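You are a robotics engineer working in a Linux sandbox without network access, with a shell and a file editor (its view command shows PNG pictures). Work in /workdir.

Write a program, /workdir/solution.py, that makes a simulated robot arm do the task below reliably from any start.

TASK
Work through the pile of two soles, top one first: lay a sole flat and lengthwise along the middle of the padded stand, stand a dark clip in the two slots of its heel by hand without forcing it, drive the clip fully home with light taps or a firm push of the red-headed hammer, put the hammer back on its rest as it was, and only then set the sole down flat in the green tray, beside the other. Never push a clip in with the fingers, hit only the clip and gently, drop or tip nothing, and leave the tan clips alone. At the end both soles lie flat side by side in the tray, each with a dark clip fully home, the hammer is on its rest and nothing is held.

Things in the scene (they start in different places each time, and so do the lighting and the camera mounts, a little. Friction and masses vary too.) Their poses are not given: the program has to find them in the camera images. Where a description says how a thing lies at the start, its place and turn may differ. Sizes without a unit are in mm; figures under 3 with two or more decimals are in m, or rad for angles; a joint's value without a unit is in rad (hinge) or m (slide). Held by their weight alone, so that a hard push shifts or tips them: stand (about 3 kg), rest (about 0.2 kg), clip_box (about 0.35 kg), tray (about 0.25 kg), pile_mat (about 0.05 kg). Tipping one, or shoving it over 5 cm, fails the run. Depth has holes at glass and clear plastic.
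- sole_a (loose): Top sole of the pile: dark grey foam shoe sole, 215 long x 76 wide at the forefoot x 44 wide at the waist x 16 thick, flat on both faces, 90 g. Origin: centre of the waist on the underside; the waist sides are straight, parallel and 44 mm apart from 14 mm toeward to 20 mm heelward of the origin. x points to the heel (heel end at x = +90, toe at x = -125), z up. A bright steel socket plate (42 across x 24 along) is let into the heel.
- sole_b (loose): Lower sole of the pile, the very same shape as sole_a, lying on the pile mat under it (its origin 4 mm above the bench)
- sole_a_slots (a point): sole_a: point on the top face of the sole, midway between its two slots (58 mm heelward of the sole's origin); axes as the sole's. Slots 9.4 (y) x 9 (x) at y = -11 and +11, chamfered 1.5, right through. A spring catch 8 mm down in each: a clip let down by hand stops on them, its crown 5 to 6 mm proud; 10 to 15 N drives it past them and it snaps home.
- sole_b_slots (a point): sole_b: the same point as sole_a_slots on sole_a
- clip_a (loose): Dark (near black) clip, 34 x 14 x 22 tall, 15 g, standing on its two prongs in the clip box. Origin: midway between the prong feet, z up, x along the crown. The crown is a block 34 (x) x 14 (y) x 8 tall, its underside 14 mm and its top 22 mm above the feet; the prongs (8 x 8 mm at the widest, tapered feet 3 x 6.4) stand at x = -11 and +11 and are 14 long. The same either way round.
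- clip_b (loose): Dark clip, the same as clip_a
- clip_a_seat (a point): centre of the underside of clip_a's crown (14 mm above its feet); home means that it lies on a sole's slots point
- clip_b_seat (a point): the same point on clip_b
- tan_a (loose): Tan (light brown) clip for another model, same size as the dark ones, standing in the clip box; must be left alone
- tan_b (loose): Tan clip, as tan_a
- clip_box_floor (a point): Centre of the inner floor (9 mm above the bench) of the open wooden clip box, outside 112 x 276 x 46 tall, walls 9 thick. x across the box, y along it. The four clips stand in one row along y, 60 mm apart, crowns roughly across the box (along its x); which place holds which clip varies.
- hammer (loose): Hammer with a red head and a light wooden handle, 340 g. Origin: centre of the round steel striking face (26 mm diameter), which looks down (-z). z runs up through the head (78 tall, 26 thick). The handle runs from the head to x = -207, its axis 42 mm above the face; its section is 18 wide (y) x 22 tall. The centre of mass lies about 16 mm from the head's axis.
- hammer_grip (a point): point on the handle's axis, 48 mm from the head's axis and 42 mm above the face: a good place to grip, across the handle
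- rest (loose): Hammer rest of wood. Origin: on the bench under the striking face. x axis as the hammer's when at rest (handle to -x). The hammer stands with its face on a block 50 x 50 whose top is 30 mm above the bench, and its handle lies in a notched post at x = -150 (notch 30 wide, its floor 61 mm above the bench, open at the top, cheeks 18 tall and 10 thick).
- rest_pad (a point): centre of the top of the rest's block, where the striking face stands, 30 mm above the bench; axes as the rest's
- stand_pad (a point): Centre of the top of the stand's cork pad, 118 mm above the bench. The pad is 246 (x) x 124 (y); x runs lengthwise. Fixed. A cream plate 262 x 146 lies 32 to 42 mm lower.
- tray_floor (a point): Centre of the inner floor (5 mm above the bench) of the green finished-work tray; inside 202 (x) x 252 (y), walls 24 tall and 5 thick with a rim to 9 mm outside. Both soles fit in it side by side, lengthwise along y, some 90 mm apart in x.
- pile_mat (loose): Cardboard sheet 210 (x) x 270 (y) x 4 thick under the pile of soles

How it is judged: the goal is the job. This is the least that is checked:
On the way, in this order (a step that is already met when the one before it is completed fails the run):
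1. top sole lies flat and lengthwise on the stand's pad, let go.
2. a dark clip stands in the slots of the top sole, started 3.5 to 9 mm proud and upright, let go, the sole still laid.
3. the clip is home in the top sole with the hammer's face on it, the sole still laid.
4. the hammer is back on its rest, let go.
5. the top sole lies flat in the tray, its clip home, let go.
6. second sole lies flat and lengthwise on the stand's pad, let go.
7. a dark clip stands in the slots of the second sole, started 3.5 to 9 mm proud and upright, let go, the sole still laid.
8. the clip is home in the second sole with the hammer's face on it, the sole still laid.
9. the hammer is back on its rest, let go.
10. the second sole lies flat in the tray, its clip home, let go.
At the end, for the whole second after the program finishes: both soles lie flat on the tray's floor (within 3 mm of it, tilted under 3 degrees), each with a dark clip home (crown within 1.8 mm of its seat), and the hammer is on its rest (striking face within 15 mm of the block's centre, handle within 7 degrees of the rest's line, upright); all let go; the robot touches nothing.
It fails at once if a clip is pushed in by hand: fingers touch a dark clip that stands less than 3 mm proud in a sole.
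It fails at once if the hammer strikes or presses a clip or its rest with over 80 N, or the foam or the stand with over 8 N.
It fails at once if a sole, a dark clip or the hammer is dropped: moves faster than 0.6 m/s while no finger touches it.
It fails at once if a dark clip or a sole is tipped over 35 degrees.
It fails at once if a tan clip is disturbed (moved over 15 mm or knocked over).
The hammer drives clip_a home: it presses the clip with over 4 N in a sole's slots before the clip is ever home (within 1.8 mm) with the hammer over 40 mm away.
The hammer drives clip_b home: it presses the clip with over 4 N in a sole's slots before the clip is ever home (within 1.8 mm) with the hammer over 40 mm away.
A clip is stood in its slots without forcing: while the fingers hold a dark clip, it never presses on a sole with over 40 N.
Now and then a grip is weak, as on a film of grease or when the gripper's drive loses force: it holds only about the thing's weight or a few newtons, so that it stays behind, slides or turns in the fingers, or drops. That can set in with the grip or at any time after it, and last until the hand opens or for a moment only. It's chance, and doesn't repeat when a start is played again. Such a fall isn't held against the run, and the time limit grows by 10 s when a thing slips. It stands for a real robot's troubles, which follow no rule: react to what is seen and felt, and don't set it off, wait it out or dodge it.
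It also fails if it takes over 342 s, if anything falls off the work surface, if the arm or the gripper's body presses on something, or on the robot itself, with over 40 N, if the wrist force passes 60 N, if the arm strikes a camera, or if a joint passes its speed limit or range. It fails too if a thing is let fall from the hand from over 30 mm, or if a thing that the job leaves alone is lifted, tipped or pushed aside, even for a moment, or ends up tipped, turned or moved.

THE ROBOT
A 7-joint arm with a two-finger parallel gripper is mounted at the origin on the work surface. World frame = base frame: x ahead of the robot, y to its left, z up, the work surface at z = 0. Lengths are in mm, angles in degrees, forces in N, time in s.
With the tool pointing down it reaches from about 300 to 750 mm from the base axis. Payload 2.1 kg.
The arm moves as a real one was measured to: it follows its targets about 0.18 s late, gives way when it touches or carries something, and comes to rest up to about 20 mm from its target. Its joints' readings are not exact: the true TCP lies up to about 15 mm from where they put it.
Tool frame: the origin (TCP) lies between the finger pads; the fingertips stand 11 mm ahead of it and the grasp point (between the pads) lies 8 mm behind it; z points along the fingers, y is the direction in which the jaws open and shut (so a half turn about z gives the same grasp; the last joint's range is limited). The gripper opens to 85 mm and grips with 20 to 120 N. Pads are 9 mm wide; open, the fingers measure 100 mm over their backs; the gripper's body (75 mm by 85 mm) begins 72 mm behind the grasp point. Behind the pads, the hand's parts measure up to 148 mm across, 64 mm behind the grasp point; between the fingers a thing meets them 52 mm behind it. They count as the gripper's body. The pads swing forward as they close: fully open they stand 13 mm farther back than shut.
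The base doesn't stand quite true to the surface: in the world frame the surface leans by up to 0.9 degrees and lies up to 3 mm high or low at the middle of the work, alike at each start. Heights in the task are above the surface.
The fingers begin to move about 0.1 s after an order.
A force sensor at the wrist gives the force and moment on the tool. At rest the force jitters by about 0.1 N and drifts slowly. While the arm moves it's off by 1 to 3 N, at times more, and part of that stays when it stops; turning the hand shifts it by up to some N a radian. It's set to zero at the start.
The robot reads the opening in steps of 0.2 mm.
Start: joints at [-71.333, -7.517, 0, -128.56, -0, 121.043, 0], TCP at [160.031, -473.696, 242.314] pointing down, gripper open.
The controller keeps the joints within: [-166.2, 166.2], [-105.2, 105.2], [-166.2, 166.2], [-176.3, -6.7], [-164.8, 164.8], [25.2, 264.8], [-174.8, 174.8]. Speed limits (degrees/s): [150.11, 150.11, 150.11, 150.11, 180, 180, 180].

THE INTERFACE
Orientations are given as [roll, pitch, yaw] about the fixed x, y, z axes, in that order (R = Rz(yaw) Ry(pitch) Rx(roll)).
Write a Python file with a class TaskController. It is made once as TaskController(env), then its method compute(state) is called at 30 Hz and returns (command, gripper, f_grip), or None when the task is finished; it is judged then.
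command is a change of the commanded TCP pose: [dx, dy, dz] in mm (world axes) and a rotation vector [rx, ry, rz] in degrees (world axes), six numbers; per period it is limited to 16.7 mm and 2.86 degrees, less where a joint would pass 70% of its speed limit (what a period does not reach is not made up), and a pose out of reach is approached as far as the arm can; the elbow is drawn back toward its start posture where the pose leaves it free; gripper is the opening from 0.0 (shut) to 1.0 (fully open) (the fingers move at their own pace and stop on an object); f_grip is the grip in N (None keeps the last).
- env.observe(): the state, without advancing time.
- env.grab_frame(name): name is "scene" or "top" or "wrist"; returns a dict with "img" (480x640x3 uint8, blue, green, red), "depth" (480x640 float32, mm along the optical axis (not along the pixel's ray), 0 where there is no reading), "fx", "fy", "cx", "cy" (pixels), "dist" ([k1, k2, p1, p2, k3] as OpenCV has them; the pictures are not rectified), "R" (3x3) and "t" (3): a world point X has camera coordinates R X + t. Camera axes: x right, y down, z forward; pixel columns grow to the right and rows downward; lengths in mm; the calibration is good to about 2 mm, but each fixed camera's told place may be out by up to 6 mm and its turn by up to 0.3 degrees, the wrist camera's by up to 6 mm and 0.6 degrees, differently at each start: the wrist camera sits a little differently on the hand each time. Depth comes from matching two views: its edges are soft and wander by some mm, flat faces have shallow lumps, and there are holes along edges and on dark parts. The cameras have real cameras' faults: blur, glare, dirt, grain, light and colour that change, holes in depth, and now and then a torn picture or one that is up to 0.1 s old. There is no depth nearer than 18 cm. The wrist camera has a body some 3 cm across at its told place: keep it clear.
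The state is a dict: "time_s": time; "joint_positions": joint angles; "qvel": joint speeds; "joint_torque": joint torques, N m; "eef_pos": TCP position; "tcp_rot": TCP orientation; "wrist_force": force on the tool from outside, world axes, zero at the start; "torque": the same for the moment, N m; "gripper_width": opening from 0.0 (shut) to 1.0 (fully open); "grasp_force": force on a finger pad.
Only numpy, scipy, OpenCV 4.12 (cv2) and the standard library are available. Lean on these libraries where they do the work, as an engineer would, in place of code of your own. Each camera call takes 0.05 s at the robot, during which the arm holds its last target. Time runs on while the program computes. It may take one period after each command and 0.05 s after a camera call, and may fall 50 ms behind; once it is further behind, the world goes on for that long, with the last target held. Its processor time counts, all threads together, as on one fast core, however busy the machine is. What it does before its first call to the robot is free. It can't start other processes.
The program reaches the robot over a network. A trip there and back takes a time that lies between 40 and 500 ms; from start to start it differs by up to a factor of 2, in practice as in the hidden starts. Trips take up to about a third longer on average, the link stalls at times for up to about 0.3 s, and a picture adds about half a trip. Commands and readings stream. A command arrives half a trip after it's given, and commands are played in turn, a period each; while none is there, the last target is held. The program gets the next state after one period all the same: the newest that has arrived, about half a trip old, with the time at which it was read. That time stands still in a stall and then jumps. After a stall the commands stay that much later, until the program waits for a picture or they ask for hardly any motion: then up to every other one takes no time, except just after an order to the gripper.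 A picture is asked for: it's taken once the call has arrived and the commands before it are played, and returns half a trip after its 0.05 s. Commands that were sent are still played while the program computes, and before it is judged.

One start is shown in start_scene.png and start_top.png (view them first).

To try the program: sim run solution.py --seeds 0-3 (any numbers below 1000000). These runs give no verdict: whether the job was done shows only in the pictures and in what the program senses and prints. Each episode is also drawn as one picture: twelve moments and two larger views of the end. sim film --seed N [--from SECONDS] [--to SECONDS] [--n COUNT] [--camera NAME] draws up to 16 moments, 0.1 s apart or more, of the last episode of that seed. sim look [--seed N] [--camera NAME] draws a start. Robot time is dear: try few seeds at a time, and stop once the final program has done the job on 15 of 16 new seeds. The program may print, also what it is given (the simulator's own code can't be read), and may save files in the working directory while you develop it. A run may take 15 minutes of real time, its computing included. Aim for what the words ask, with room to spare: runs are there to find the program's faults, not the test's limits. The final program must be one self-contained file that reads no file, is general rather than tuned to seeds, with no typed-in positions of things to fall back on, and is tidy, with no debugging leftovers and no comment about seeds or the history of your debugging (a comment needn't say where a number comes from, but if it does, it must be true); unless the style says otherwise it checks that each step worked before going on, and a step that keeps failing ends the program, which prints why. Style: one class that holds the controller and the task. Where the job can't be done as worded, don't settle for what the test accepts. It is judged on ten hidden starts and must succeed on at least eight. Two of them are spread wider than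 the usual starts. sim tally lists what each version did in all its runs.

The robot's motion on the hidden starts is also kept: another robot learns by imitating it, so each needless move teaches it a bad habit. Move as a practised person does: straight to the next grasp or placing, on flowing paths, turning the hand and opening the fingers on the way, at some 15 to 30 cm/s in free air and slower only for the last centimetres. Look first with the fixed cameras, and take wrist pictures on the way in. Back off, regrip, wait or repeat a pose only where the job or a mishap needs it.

View /workdir/start_scene.png

View /workdir/start_top.png

```bash
cd /workdir; ls -la; sim --help; nproc; free -g; python3 -c "import cv2,scipy,numpy;print(cv2.__version__,scipy.__version__,numpy.__version__)"; pip list 2>/dev/null
```

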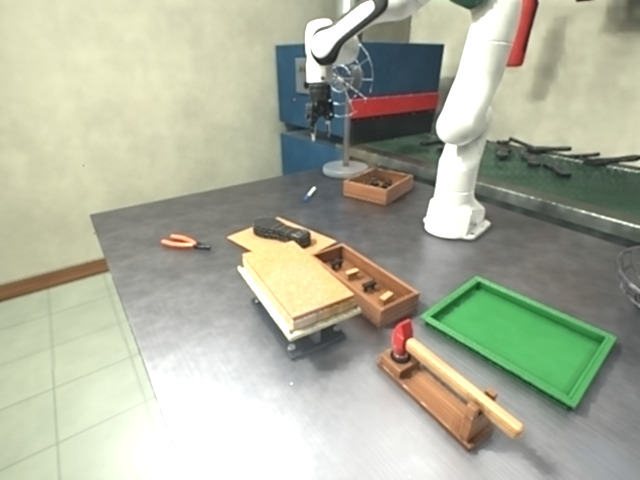

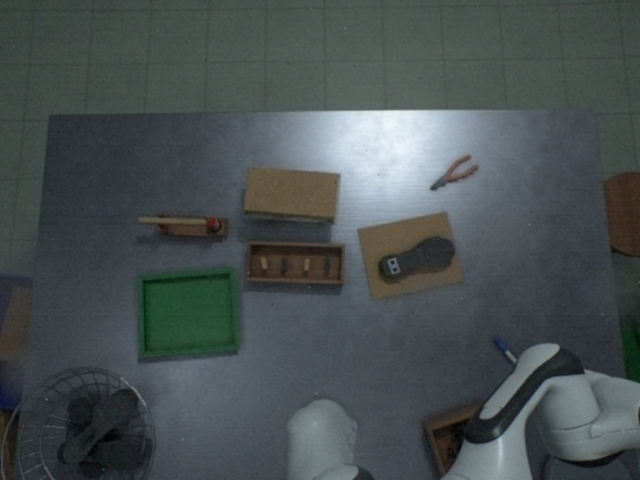

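```text
total 688
drwxr-xr-x  3 agent agent   4096 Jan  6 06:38 .
drwxr-xr-x 23 root  root    4096 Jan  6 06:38 ..
drwxr-xr-x  2 agent agent   4096 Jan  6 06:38 pics
-rw-r--r--  1 agent agent 357503 Jan  1  1970 start_scene.png
-rw-r--r--  1 agent agent 329582 Jan  1  1970 start_top.png
usage: sim [-h] {run,look,film,tally} ...

positional arguments:
  {run,look,film,tally}

options:
  -h, --help            show this help message and exit
4
               total        used        free      shared  buff/cache   available
Mem:               7           0           6           0           0           7
Swap:              0           0           0
4.12.0 1.16.1 2.3.5
```

```bash
cd /workdir; for c in run look film tally; do sim $c --help; done; ls pics; sim tally
```

```text
usage: sim run [-h] [--seeds SEEDS] [--film] program

positional arguments:
  program

options:
  -h, --help     show this help message and exit
  --seeds SEEDS
  --film
usage: sim look [-h] [--seed SEED] [--camera CAMERA]

options:
  -h, --help       show this help message and exit
  --seed SEED
  --camera CAMERA
usage: sim film [-h] [--seed SEED] [--from START] [--to STOP] [--n N]
                [--camera CAMERA]

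options:
  -h, --help       show this help message and exit
  --seed SEED
  --from START
  --to STOP
  --n N
  --camera CAMERA
usage: sim tally [-h] [program]

positional arguments:
  program

options:
  -h, --help  show this help message and exit
no runs yet
```

```bash
cd /workdir; for s in 0 1 2 3; do sim look --seed $s --camera top; done; sim look --seed 0 --camera wrist; sim look --seed 0; ls pics
```

```text
picture: /workdir/pics/look_1.png
picture: /workdir/pics/look_2.png
picture: /workdir/pics/look_3.png
picture: /workdir/pics/look_4.png
picture: /workdir/pics/look_5.png
picture: /workdir/pics/look_6.png
look_1.png
look_2.png
look_3.png
look_4.png
look_5.png
look_6.png
```

```bash
cd /workdir; python3 -c "
import cv2,numpy as np
ims=[cv2.imread(f'pics/look_{i}.png') for i in range(1,7)]
print([i.shape for i in ims])
cv2.imwrite('m.png',np.vstack([np.hstack(ims[i:i+2]) for i in (0,2,4)]))"
```

View /workdir/m.png

```text
[(480, 640, 3), (480, 640, 3), (480, 640, 3), (480, 640, 3), (480, 640, 3), (480, 640, 3)]
```

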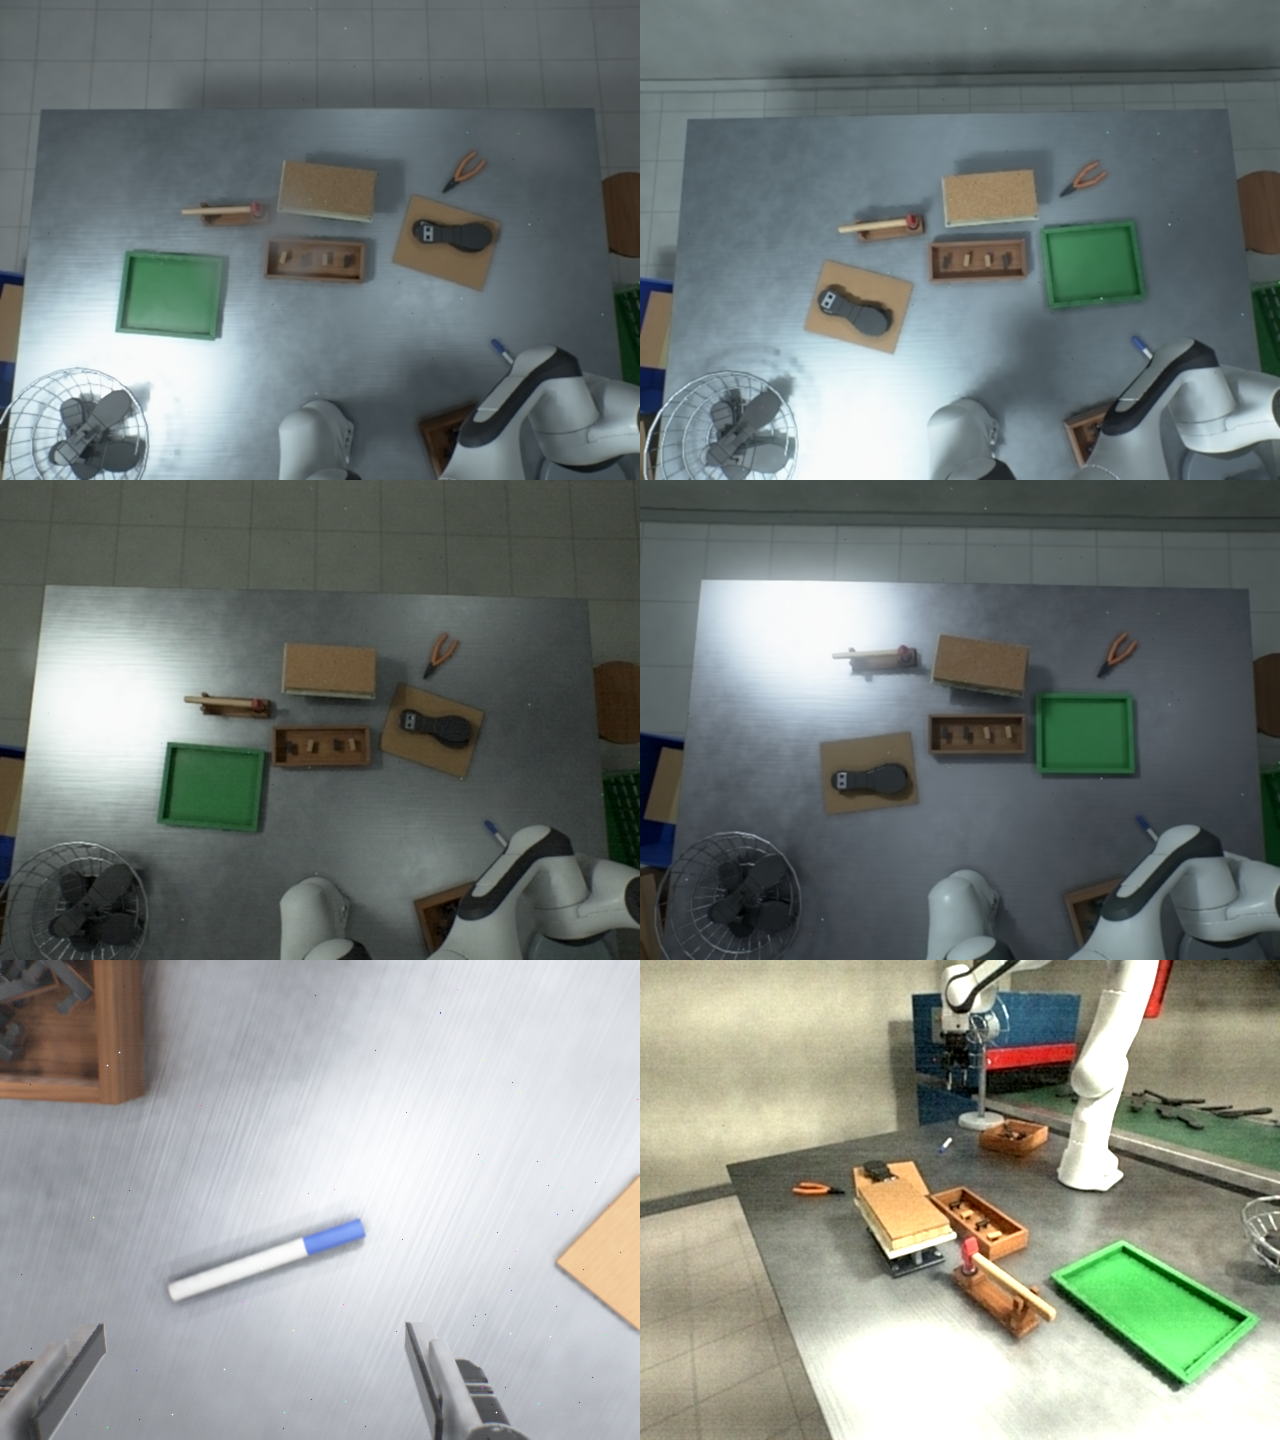

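```bash
cd /workdir; mkdir -p data dev; cat > dev/grab.py <<'E'
import pickle, os, time, numpy as np
class TaskController:
    def __init__(s, env):
        s.env=env
    def compute(s, st):
        d={'st':st}
        for n in ('top','scene','wrist','top2','top3','scene2'):
            d[n]=s.env.grab_frame(n.rstrip('23')); print(n, s.env.observe()['time_s'])
        k=len([f for f in os.listdir('/workdir/data') if f.startswith('g')])
        pickle.dump(d,open(f'/workdir/data/g{time.time():.3f}.pkl','wb'))
        if k==0:
            print(st)
            for n in ('top','scene','wrist'): print({a:b for a,b in d[n].items() if a not in('img','depth')})
        return None
E
time sim run dev/grab.py --seeds 0-1; ls data
```

```text
seed 0: ran (3.34 s)
  peaks (forces smoothed over 0.04 s; joint_speed as a share of its limit): {'wrist_N': 0.06, 'joint_speed': 0.0}
  printed:
    top 0.2333
    scene 0.5917
    wrist 0.925
    top2 1.2667
    top3 1.6
    scene2 1.925
seed 1: ran (2.89 s)
  peaks (forces smoothed over 0.04 s; joint_speed as a share of its limit): {'wrist_N': 0.05, 'joint_speed': 0.0}
  printed:
    top 0.1833
    scene 0.4667
    wrist 0.7417
    top2 0.975
    top3 1.25
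    scene2 1.525
    {'time_s': 0.0, 'joint_positions': array([-7.13331101e+01, -7.52213988e+00,  1.42812359e-04, -1.28687787e+02,
            2.20254887e-04,  1.21044668e+02, -3.17784261e-04]), 'qvel': array([-0.17444611, -0.03602961,  0.21509139,  0.16550344,  0.12218949,
            0.16187521,  0.10573956]), 'joint_torque': array([ -0.35992409, -26.49290913,  -0.46593407,  23.47898315,
             0.71133123,   2.49331238,   0.02999843]), 'eef_pos': array([ 159.7432668 , -472.8345596 ,  241.33722479]), 'tcp_rot': array([-1.79999830e+02,  1.20979025e-01, -7.13327643e+01]), 'wrist_force': array([0., 0., 0.]), 'torque': array([ 0.00622979, -0.01425347,  0.00421703]), 'grasp_force': 0.0, 'gripper_width': 0.9988992974238876}
    {'fx': 426.58666666666664, 'fy': 426.58666666666664, 'cx': 319.5, 'cy': 239.5, 'dist': array([-0.05,  0.06,  0.  ,  0.  ,  0.  ]), 'R': array([[-0.01988481, -0.99974385, -0.01080848],
           [-0.98641206,  0.02138072, -0.16289295],
           [ 0.16308232,  0.00742252, -0.98658454]]), 't': array([  23.00367536,  510.97243224, 1174.82187989])}
    {'fx': 349.69333333333327, 'fy': 349.48, 'cx': 320.84666666666664, 'cy': 244.40666666666667, 'dist': array([0., 0., 0., 0., 0.]), 'R': array([[-0.78549193,  0.61886658,  0.00256595],
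           [ 0.2967429 ,  0.38027076, -0.8759782 ],
           [-0.54308939, -0.68731238, -0.48234387]]), 't': array([ 374.65494729,  -85.65932268, 1129.68570359])}
    {'fx': 605.5, 'fy': 605.5, 'cx': 315.6, 'cy': 248.2, 'dist': array([0.0188, 0.    , 0.    , 0.    , 0.    ]), 'R': array([[ 9.47377599e-01,  3.20117841e-01,  5.02460288e-04],
           [ 3.06869876e-01, -9.08615349e-01,  2.83282592e-01],
           [ 9.11403549e-02, -2.68221392e-01, -9.59036350e-01]]), 't': array([ -19.56353376, -515.39706804,  266.19899792])}
2 run
g1799217626.220.pkl
g1799217626.572.pkl

real	0m18.181s
user	0m0.044s
sys	0m0.012s
```

```bash
cd /workdir; sim run dev/grab.py --seeds 2-19 | grep -E "seed|scene2"; ls data | wc -l; cat > dev/common.py <<'E'
import pickle,glob,cv2,numpy as np
from scipy.spatial.transform import Rotation as Rot
np.set_printoptions(precision=2,suppress=True,linewidth=180)
G=[pickle.load(open(f,'rb')) for f in sorted(glob.glob('/workdir/data/g*.pkl'))]
def cloud(f):
    u,v=np.meshgrid(np.arange(640.),np.arange(480.))
    K=np.array([[f['fx'],0,f['cx']],[0,f['fy'],f['cy']],[0,0,1]])
    n=cv2.undistortPoints(np.stack([u,v],-1).reshape(-1,1,2),K,f['dist']).reshape(480,640,2)
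    P=np.dstack([n,np.ones((480,640))])*f['depth'][...,None]
    return (P-f['t'])@f['R']
def tile(ims,n):
    ims=list(ims)
    while len(ims)%n: ims.append(np.zeros_like(ims[0]))
    return np.vstack([np.hstack(ims[i:i+n]) for i in range(0,len(ims),n)])
E
cat > dev/v1.py <<'E'
from common import *
ims=[]
for g in G: ims.append(g['top']['img'][110:400,80:560])
cv2.imwrite('/workdir/m.png',tile(ims,4))
ims=[]
for g in G[:2]:
  for n in ('top','scene'):
    P=cloud(g[n]); z=P[...,2]
    c=cv2.applyColorMap(np.clip((z+20)*255/160,0,255).astype(np.uint8),cv2.COLORMAP_TURBO); c[g[n]['depth']==0]=0
    ims.append(c)
cv2.imwrite('/workdir/m2.png',tile(ims,2))
for g in G[:6]:
    st=g['st'];f=g['wrist'];R=Rot.from_euler('xyz',st['tcp_rot'],degrees=True).as_matrix()
    print(R.T@(-f['R'].T@f['t']-st['eef_pos']), Rot.from_matrix(R.T@f['R'].T).as_euler('xyz',degrees=True), -g['top']['R'].T@g['top']['t'],-g['scene']['R'].T@g['scene']['t'])
print(R.T@f['R'].T)
E
cd dev; python3 v1.py
```

View /workdir/m.png

View /workdir/m2.png

```text
seed 2: ran (3.32 s)
    scene2 1.9333
seed 3: ran (3.04 s)
    scene2 1.65
seed 4: ran (3.22 s)
    scene2 1.825
seed 5: ran (2.68 s)
    scene2 1.3333
seed 6: ran (3.23 s)
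    scene2 1.8583
seed 7: ran (2.98 s)
    scene2 1.5917
seed 8: ran (3.0 s)
    scene2 1.625
seed 9: ran (2.88 s)
    scene2 1.5083
seed 10: ran (3.58 s, 0.11 s of it while the program computed)
    scene2 2.1833
seed 11: ran (3.38 s, 0.07 s of it while the program computed)
    scene2 1.9833
seed 12: ran (3.41 s)
    scene2 2.0167
seed 13: ran (2.56 s)
    scene2 1.2083
seed 14: ran (2.85 s)
    scene2 1.4667
seed 15: ran (2.58 s)
    scene2 1.2167
seed 16: ran (2.92 s)
    scene2 1.55
seed 17: ran (2.6 s)
    scene2 1.25
seed 18: ran (2.73 s)
    scene2 1.3417
seed 19: ran (2.67 s)
    scene2 1.3167
20
[ -80.55  -19.38 -159.8 ] [-16.58   0.03 -90.  ] [ 312.89    3.35 1242.54] [933.23 577.16 468.9 ]
[ -80.55  -19.38 -159.79] [-16.58   0.03 -90.  ] [ 330.62   -7.08 1221.6 ] [930.03 598.31 507.39]
[ -80.56  -19.38 -159.8 ] [-16.58   0.03 -90.  ] [ 337.29    3.47 1249.02] [948.7  589.12 494.57]
[ -80.56  -19.37 -159.8 ] [-16.58   0.03 -90.  ] [ 324.27   20.27 1248.09] [949.49 604.57 493.4 ]
[ -80.55  -19.38 -159.8 ] [-16.58   0.03 -90.  ] [ 322.94   15.26 1233.79] [936.51 586.2  493.25]
[ -80.56  -19.38 -159.79] [-16.58   0.03 -90.  ] [ 313.91   -9.77 1245.85] [946.27 614.2  494.35]
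[[-0.    0.96  0.29]
 [-1.    0.   -0.  ]
 [-0.   -0.29  0.96]]
```

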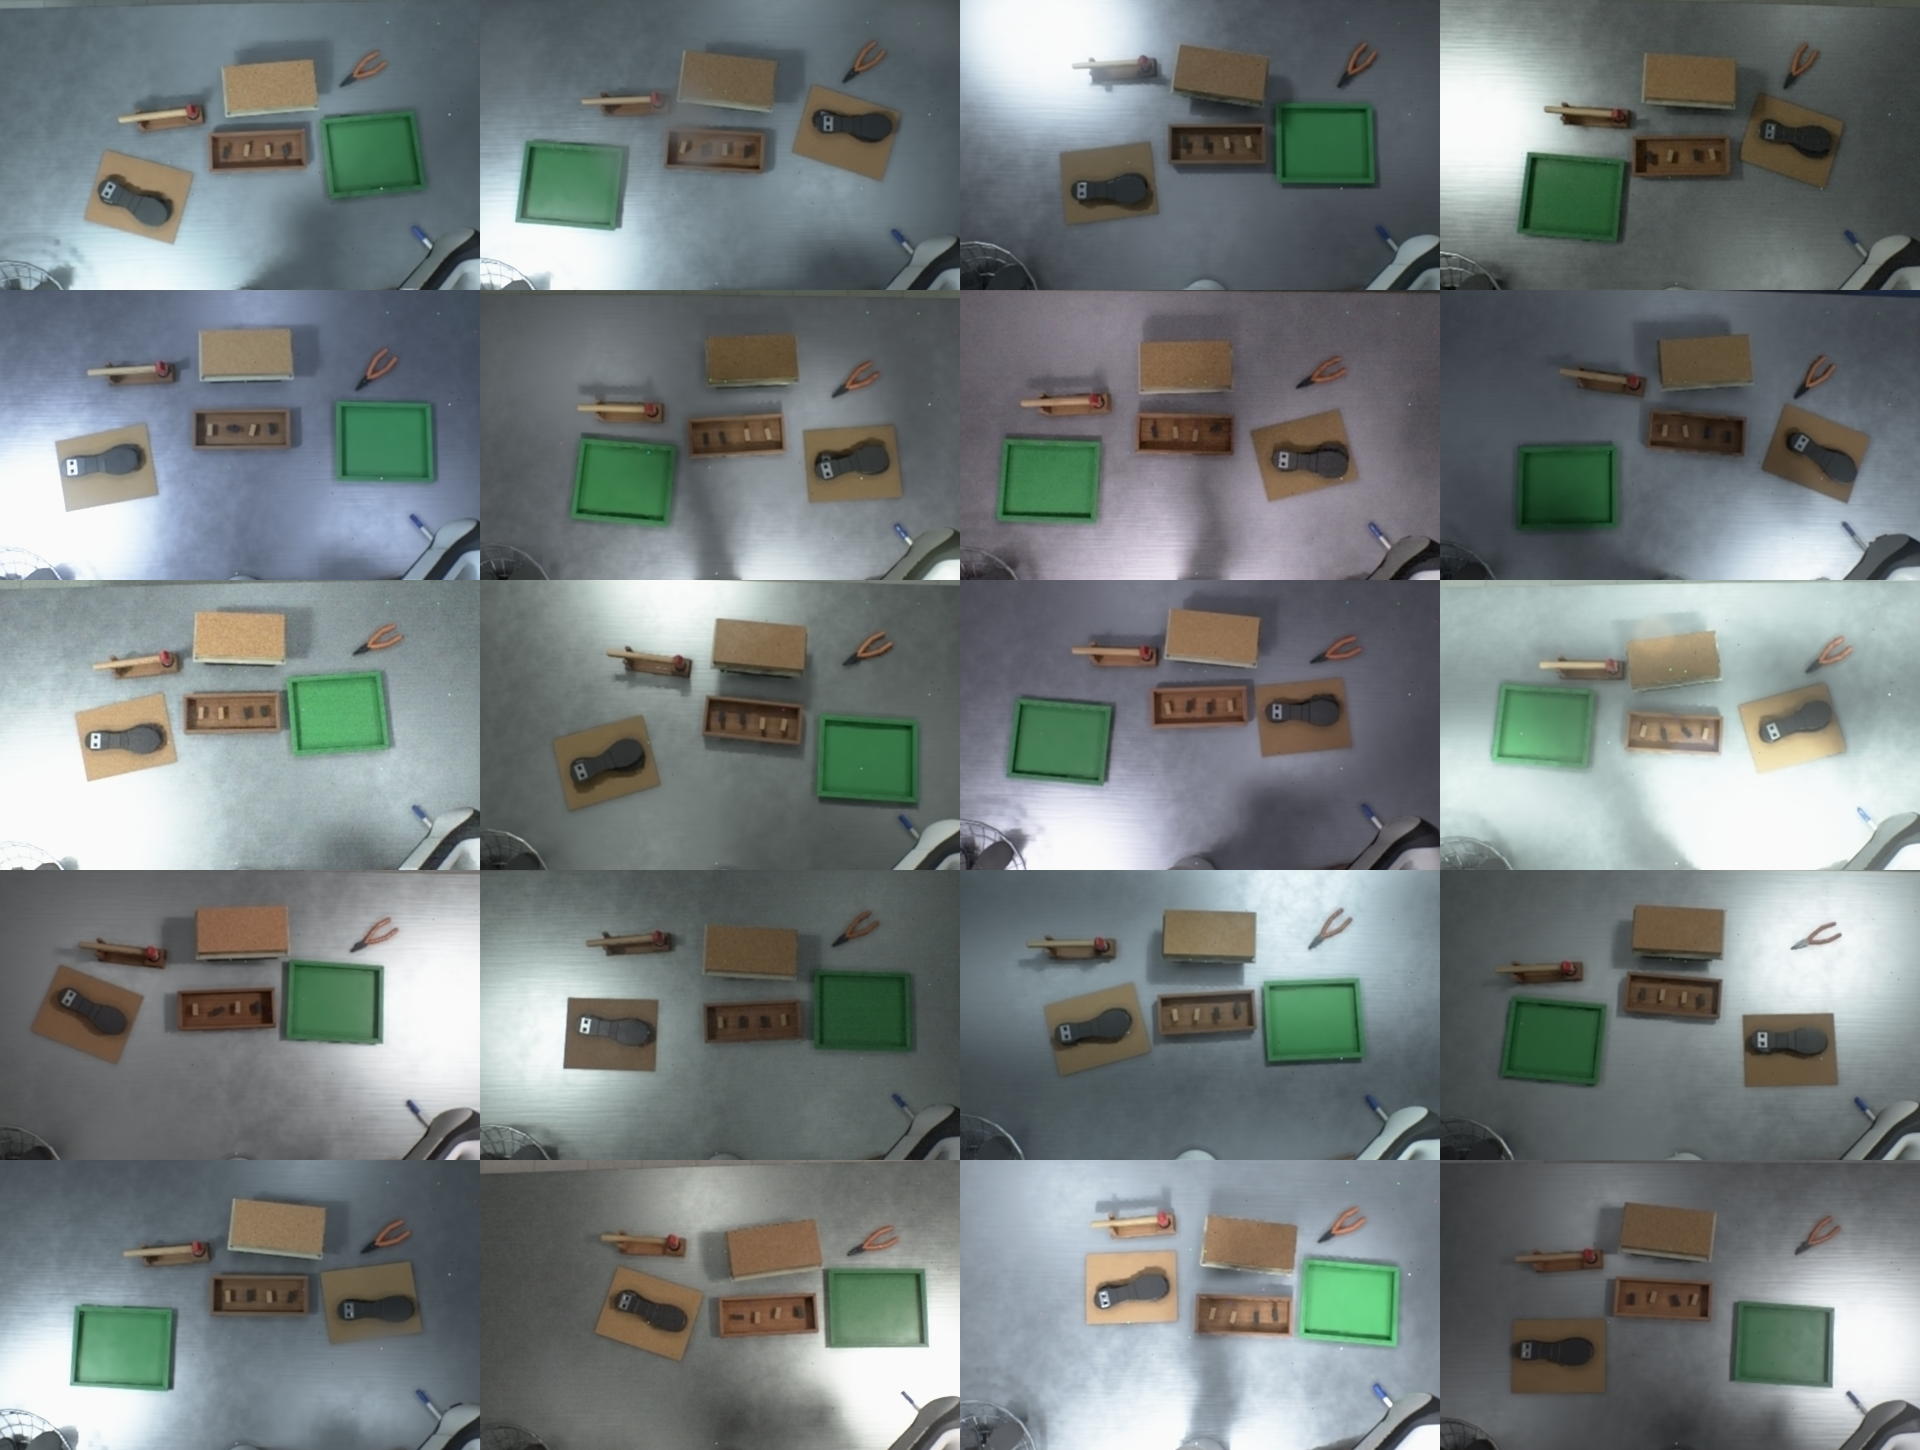

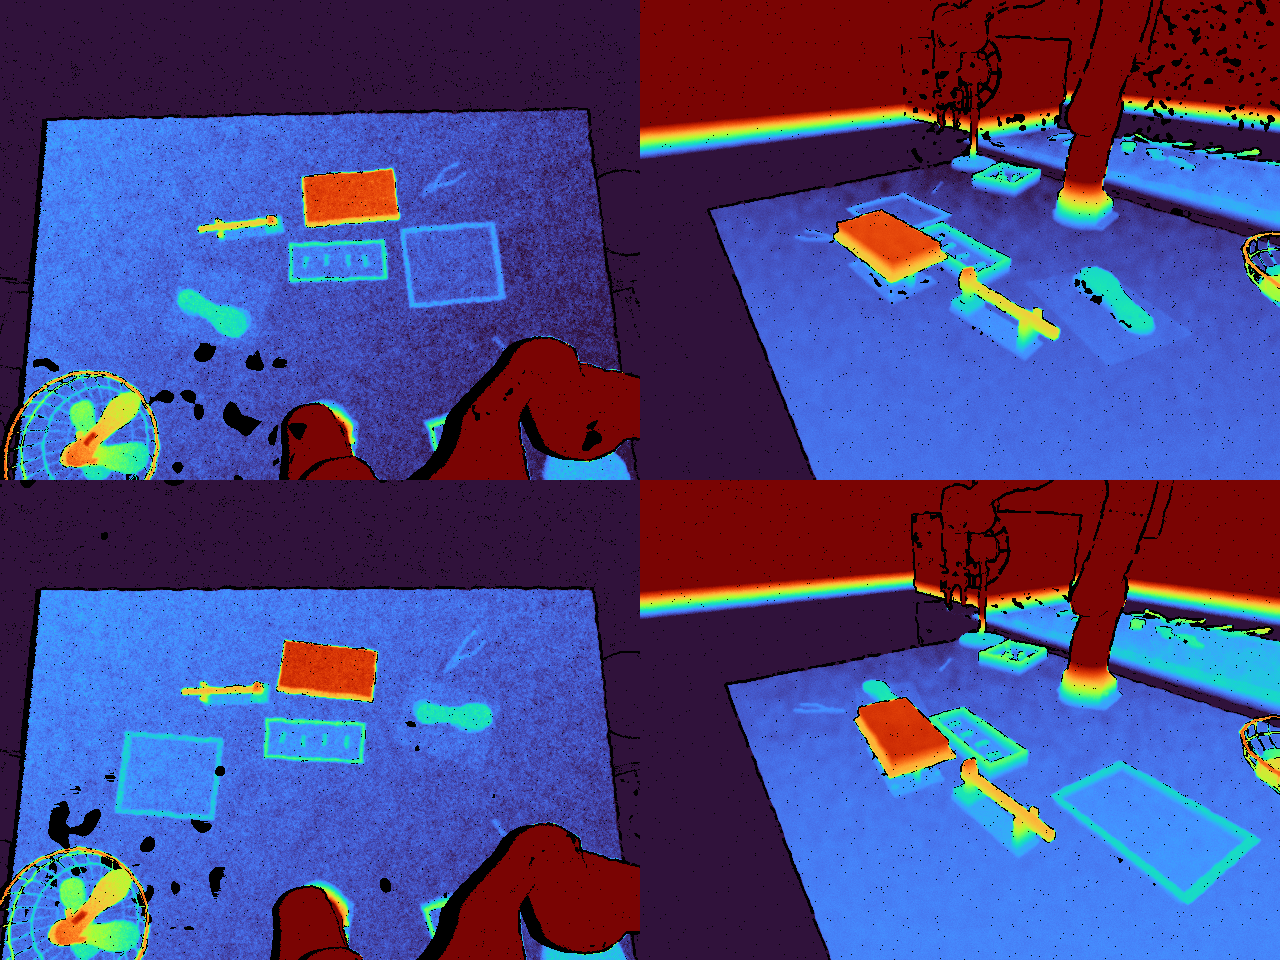

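```bash
cd /workdir/dev; cat > v2.py <<'E'
from common import *
ims=[g['wrist']['img'][320:] for g in G]
cv2.imwrite('/workdir/m.png',tile(ims,3))
ims=[]
for g in G[:4]:
    d=g['wrist']['depth']
    c=cv2.applyColorMap(np.clip((d-170)*255/300,0,255).astype(np.uint8),cv2.COLORMAP_TURBO); c[d==0]=0
    ims+= [g['wrist']['img'],c]
cv2.imwrite('/workdir/m2.png',tile(ims,2)[:960])
for g in G:
    o=[]
    for n in ('wrist','top','scene'):
        f=g[n];P=cloud(f)[f['depth']>0][::7]; P=P[(abs(P[:,2])<25)&(P[:,0]>0)&(P[:,0]<850)&(abs(P[:,1])<650)]
        A=np.c_[P[:,:2]-([160,-474] if n=='wrist' else [500,0]),np.ones(len(P))];k=np.ones(len(P),bool)
        for t in (10,6,4,3):
            c=np.linalg.lstsq(A[k],P[k,2],rcond=None)[0];r=P[:,2]-A@c;k=abs(r)<t
        o+=[np.degrees(c[0]),np.degrees(c[1]),c[2],r[abs(r)<8].std()]
    print(np.array(o))
E
python3 v2.py
```

View /workdir/m.png

View /workdir/m2.png

```text
[ 0.59 -0.72 -0.97  1.66  0.51  0.65 -4.09  3.38  0.63  0.54 -4.9   1.59]
[ 0.03 -0.82 -1.98  1.14  0.59  0.49  0.12  3.33  0.32  0.62  0.94  2.05]
[ 0.2  -0.78 -1.74  1.21  0.58  0.2   3.16  3.34  0.67  0.28 -2.68  1.69]
[ 0.69 -0.43 -3.66  1.12  0.75  0.43  0.03  3.38  0.59  0.68 -6.39  1.8 ]
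[ 1.07 -0.85 -5.25  1.61  0.59  0.4   1.07  3.32  0.44  0.29 -0.49  1.86]
[ 0.74 -0.55 -8.39  1.64  0.48  0.39 -6.59  3.39  0.43  0.43  1.55  1.84]
[ 0.38 -0.66  0.85  1.3   0.63  0.17 -1.    3.34  0.68  0.4  -0.08  2.1 ]
[ 1.09 -0.63 -2.16  1.46  0.6   0.41  1.99  3.32  0.73  0.16 -1.56  1.77]
[ 0.38 -0.17 -1.56  0.93  0.66  0.35 -0.36  3.35  0.7   0.64 -3.3   1.86]
[ 1.44 -0.8  -1.    1.89  0.82  0.31 -0.45  3.3   0.4   0.46 -0.07  1.73]
[ 0.14 -0.64 -5.51  1.05  0.53  0.61  3.06  3.37  0.78  0.51 -1.17  2.05]
[ 0.91 -0.47 -4.83  1.05  0.44  0.37  0.76  3.39  0.47  0.36 -1.28  2.27]
[ 0.16 -0.71  0.34  0.94  0.81  0.57 -1.65  3.34  0.86  0.3  -3.88  2.06]
[ 0.68 -0.21 -0.67  1.4   0.81  0.37  5.41  3.37  0.78  0.32 -0.21  1.67]
[ 0.16 -0.51 -1.79  1.39  0.6   0.28 -3.54  3.38  0.64  0.63 -4.29  1.74]
[ 0.61 -0.69  1.15  1.55  0.4   0.54  0.32  3.36  0.65  0.61 -5.36  2.1 ]
[ 0.71 -0.47  0.45  1.14  0.44  0.53 -3.98  3.36  0.69  0.38 -2.17  1.87]
[ 1.   -0.91 -0.41  1.51  0.63  0.16 -1.77  3.36  0.59  0.57 -8.23  1.66]
[ 0.64 -0.67  1.83  1.46  0.64  0.53 -3.61  3.36  0.76  0.49 -6.92  1.59]
[ 0.58  0.42 -1.9   1.85  0.64  0.46 -8.73  3.34  0.41  0.4   0.2   1.77]
```

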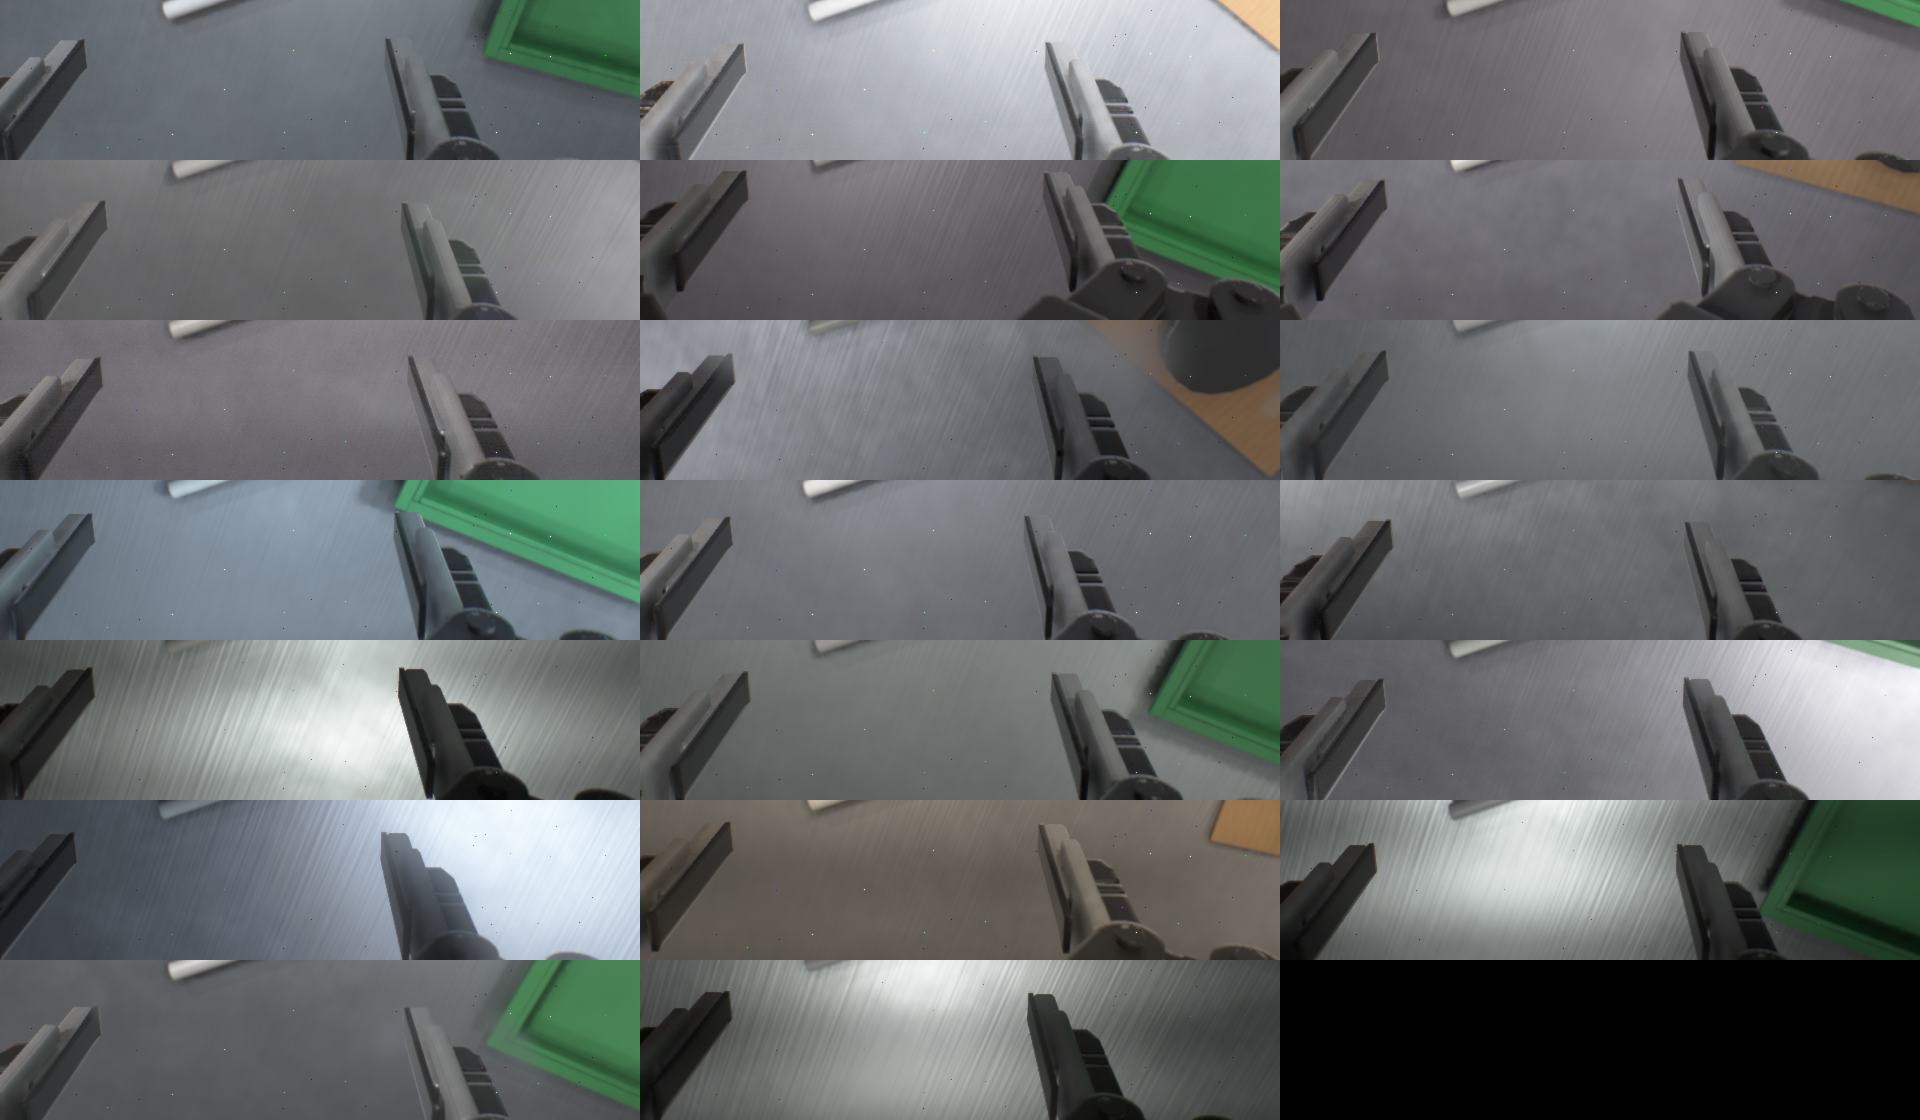

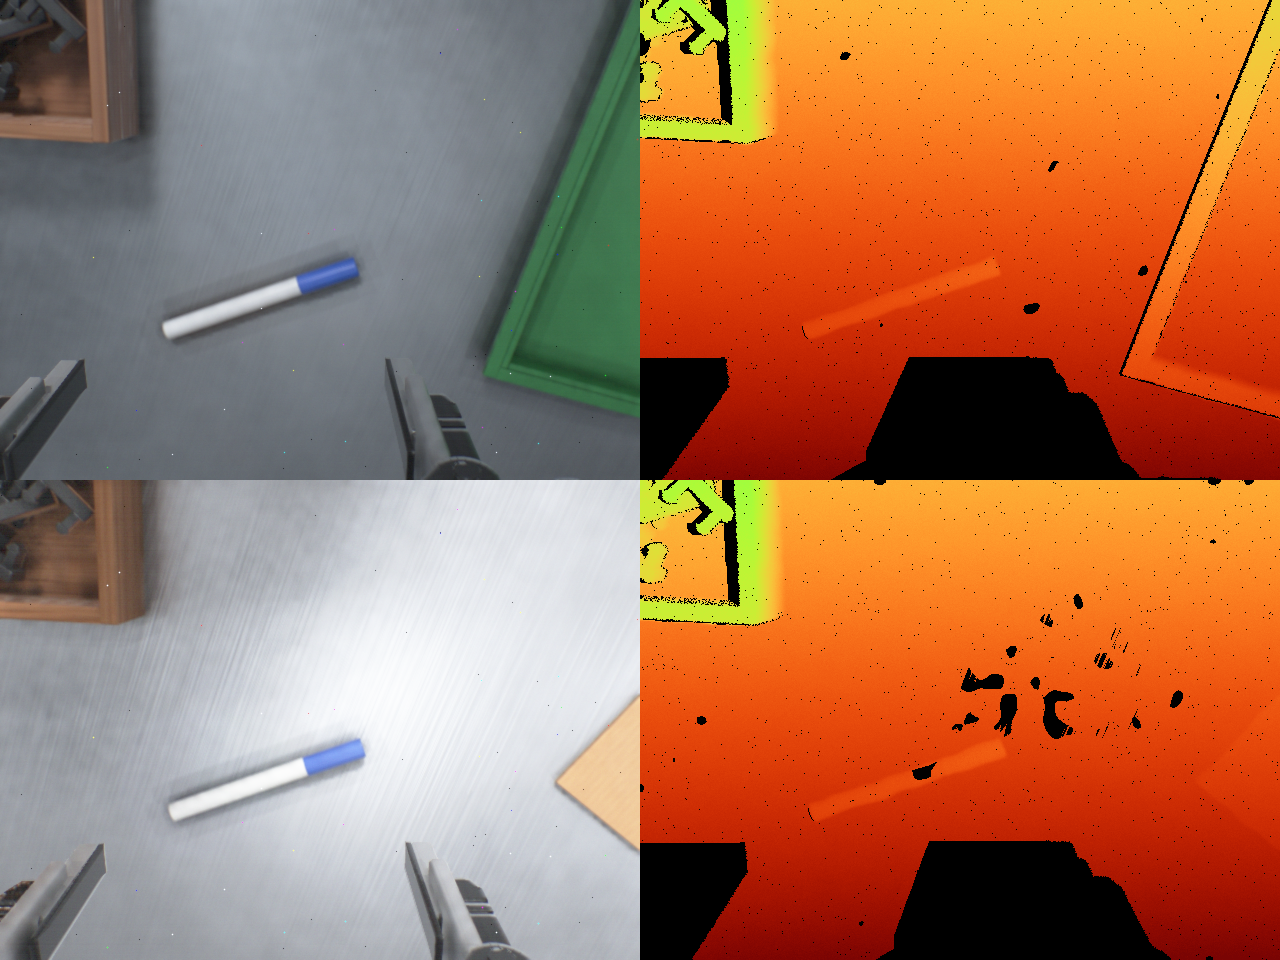

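```bash
cd /workdir/dev; cat > v3.py <<'E'
from common import *
import time
def hmap(f,res=4):
    ok=f['depth']>0
    P=cloud(f)[ok]
    Q=P[(abs(P[:,2])<25)&(P[:,0]>200)&(P[:,0]<800)&(abs(P[:,1])<600)][::5]
    A=np.c_[Q[:,:2],np.ones(len(Q))];k=np.ones(len(Q),bool)
    for t in (10,6,5,4):
        c=np.linalg.lstsq(A[k],Q[k,2],rcond=None)[0];k=abs(Q[:,2]-A@c)<t
    h=P[:,2]-P[:,:2]@c[:2]-c[2]
    ij=np.round((P[:,:2]-[150,-650])/res).astype(int);n=(700//res,1300//res)
    k=(ij>=0).all(1)&(ij<n).all(1)
    idx=ij[k,0]*n[1]+ij[k,1]
    S=np.bincount(idx,h[k],n[0]*n[1]).reshape(n);N=np.bincount(idx,None,n[0]*n[1]).reshape(n)
    return S/np.maximum(N,1),N
ims=[]
for g in G[:6]:
    H,N=hmap(g['top'])
    c=cv2.applyColorMap(np.clip((H+10)*255/140,0,255).astype(np.uint8),cv2.COLORMAP_TURBO); c[N==0]=0
    ims.append(cv2.resize(c,None,fx=2.5,fy=2.5,interpolation=0))
cv2.imwrite('/workdir/m.png',tile(ims,2))
g=G[1];f=g['top'];P=cloud(f)
for name,uv in dict(stand=(327,190),box=(315,260),head=(257,210),handle=(200,212),slots=(428,233),toe=(480,236),tray=(172,294)).items(): print(name,np.median(P[uv[1]-1:uv[1]+2,uv[0]-1:uv[0]+2].reshape(-1,3),0))
E
python3 v3.py
```

View /workdir/m.png

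```text
stand [636.16 -23.81 118.99]
box [461.19  10.96   4.05]
head [588.67 165.25  96.49]
handle [587.63 324.81  82.12]
slots [ 532.22 -309.82   34.67]
toe [ 522.33 -457.21   33.56]
tray [366.7  418.45   8.25]
```

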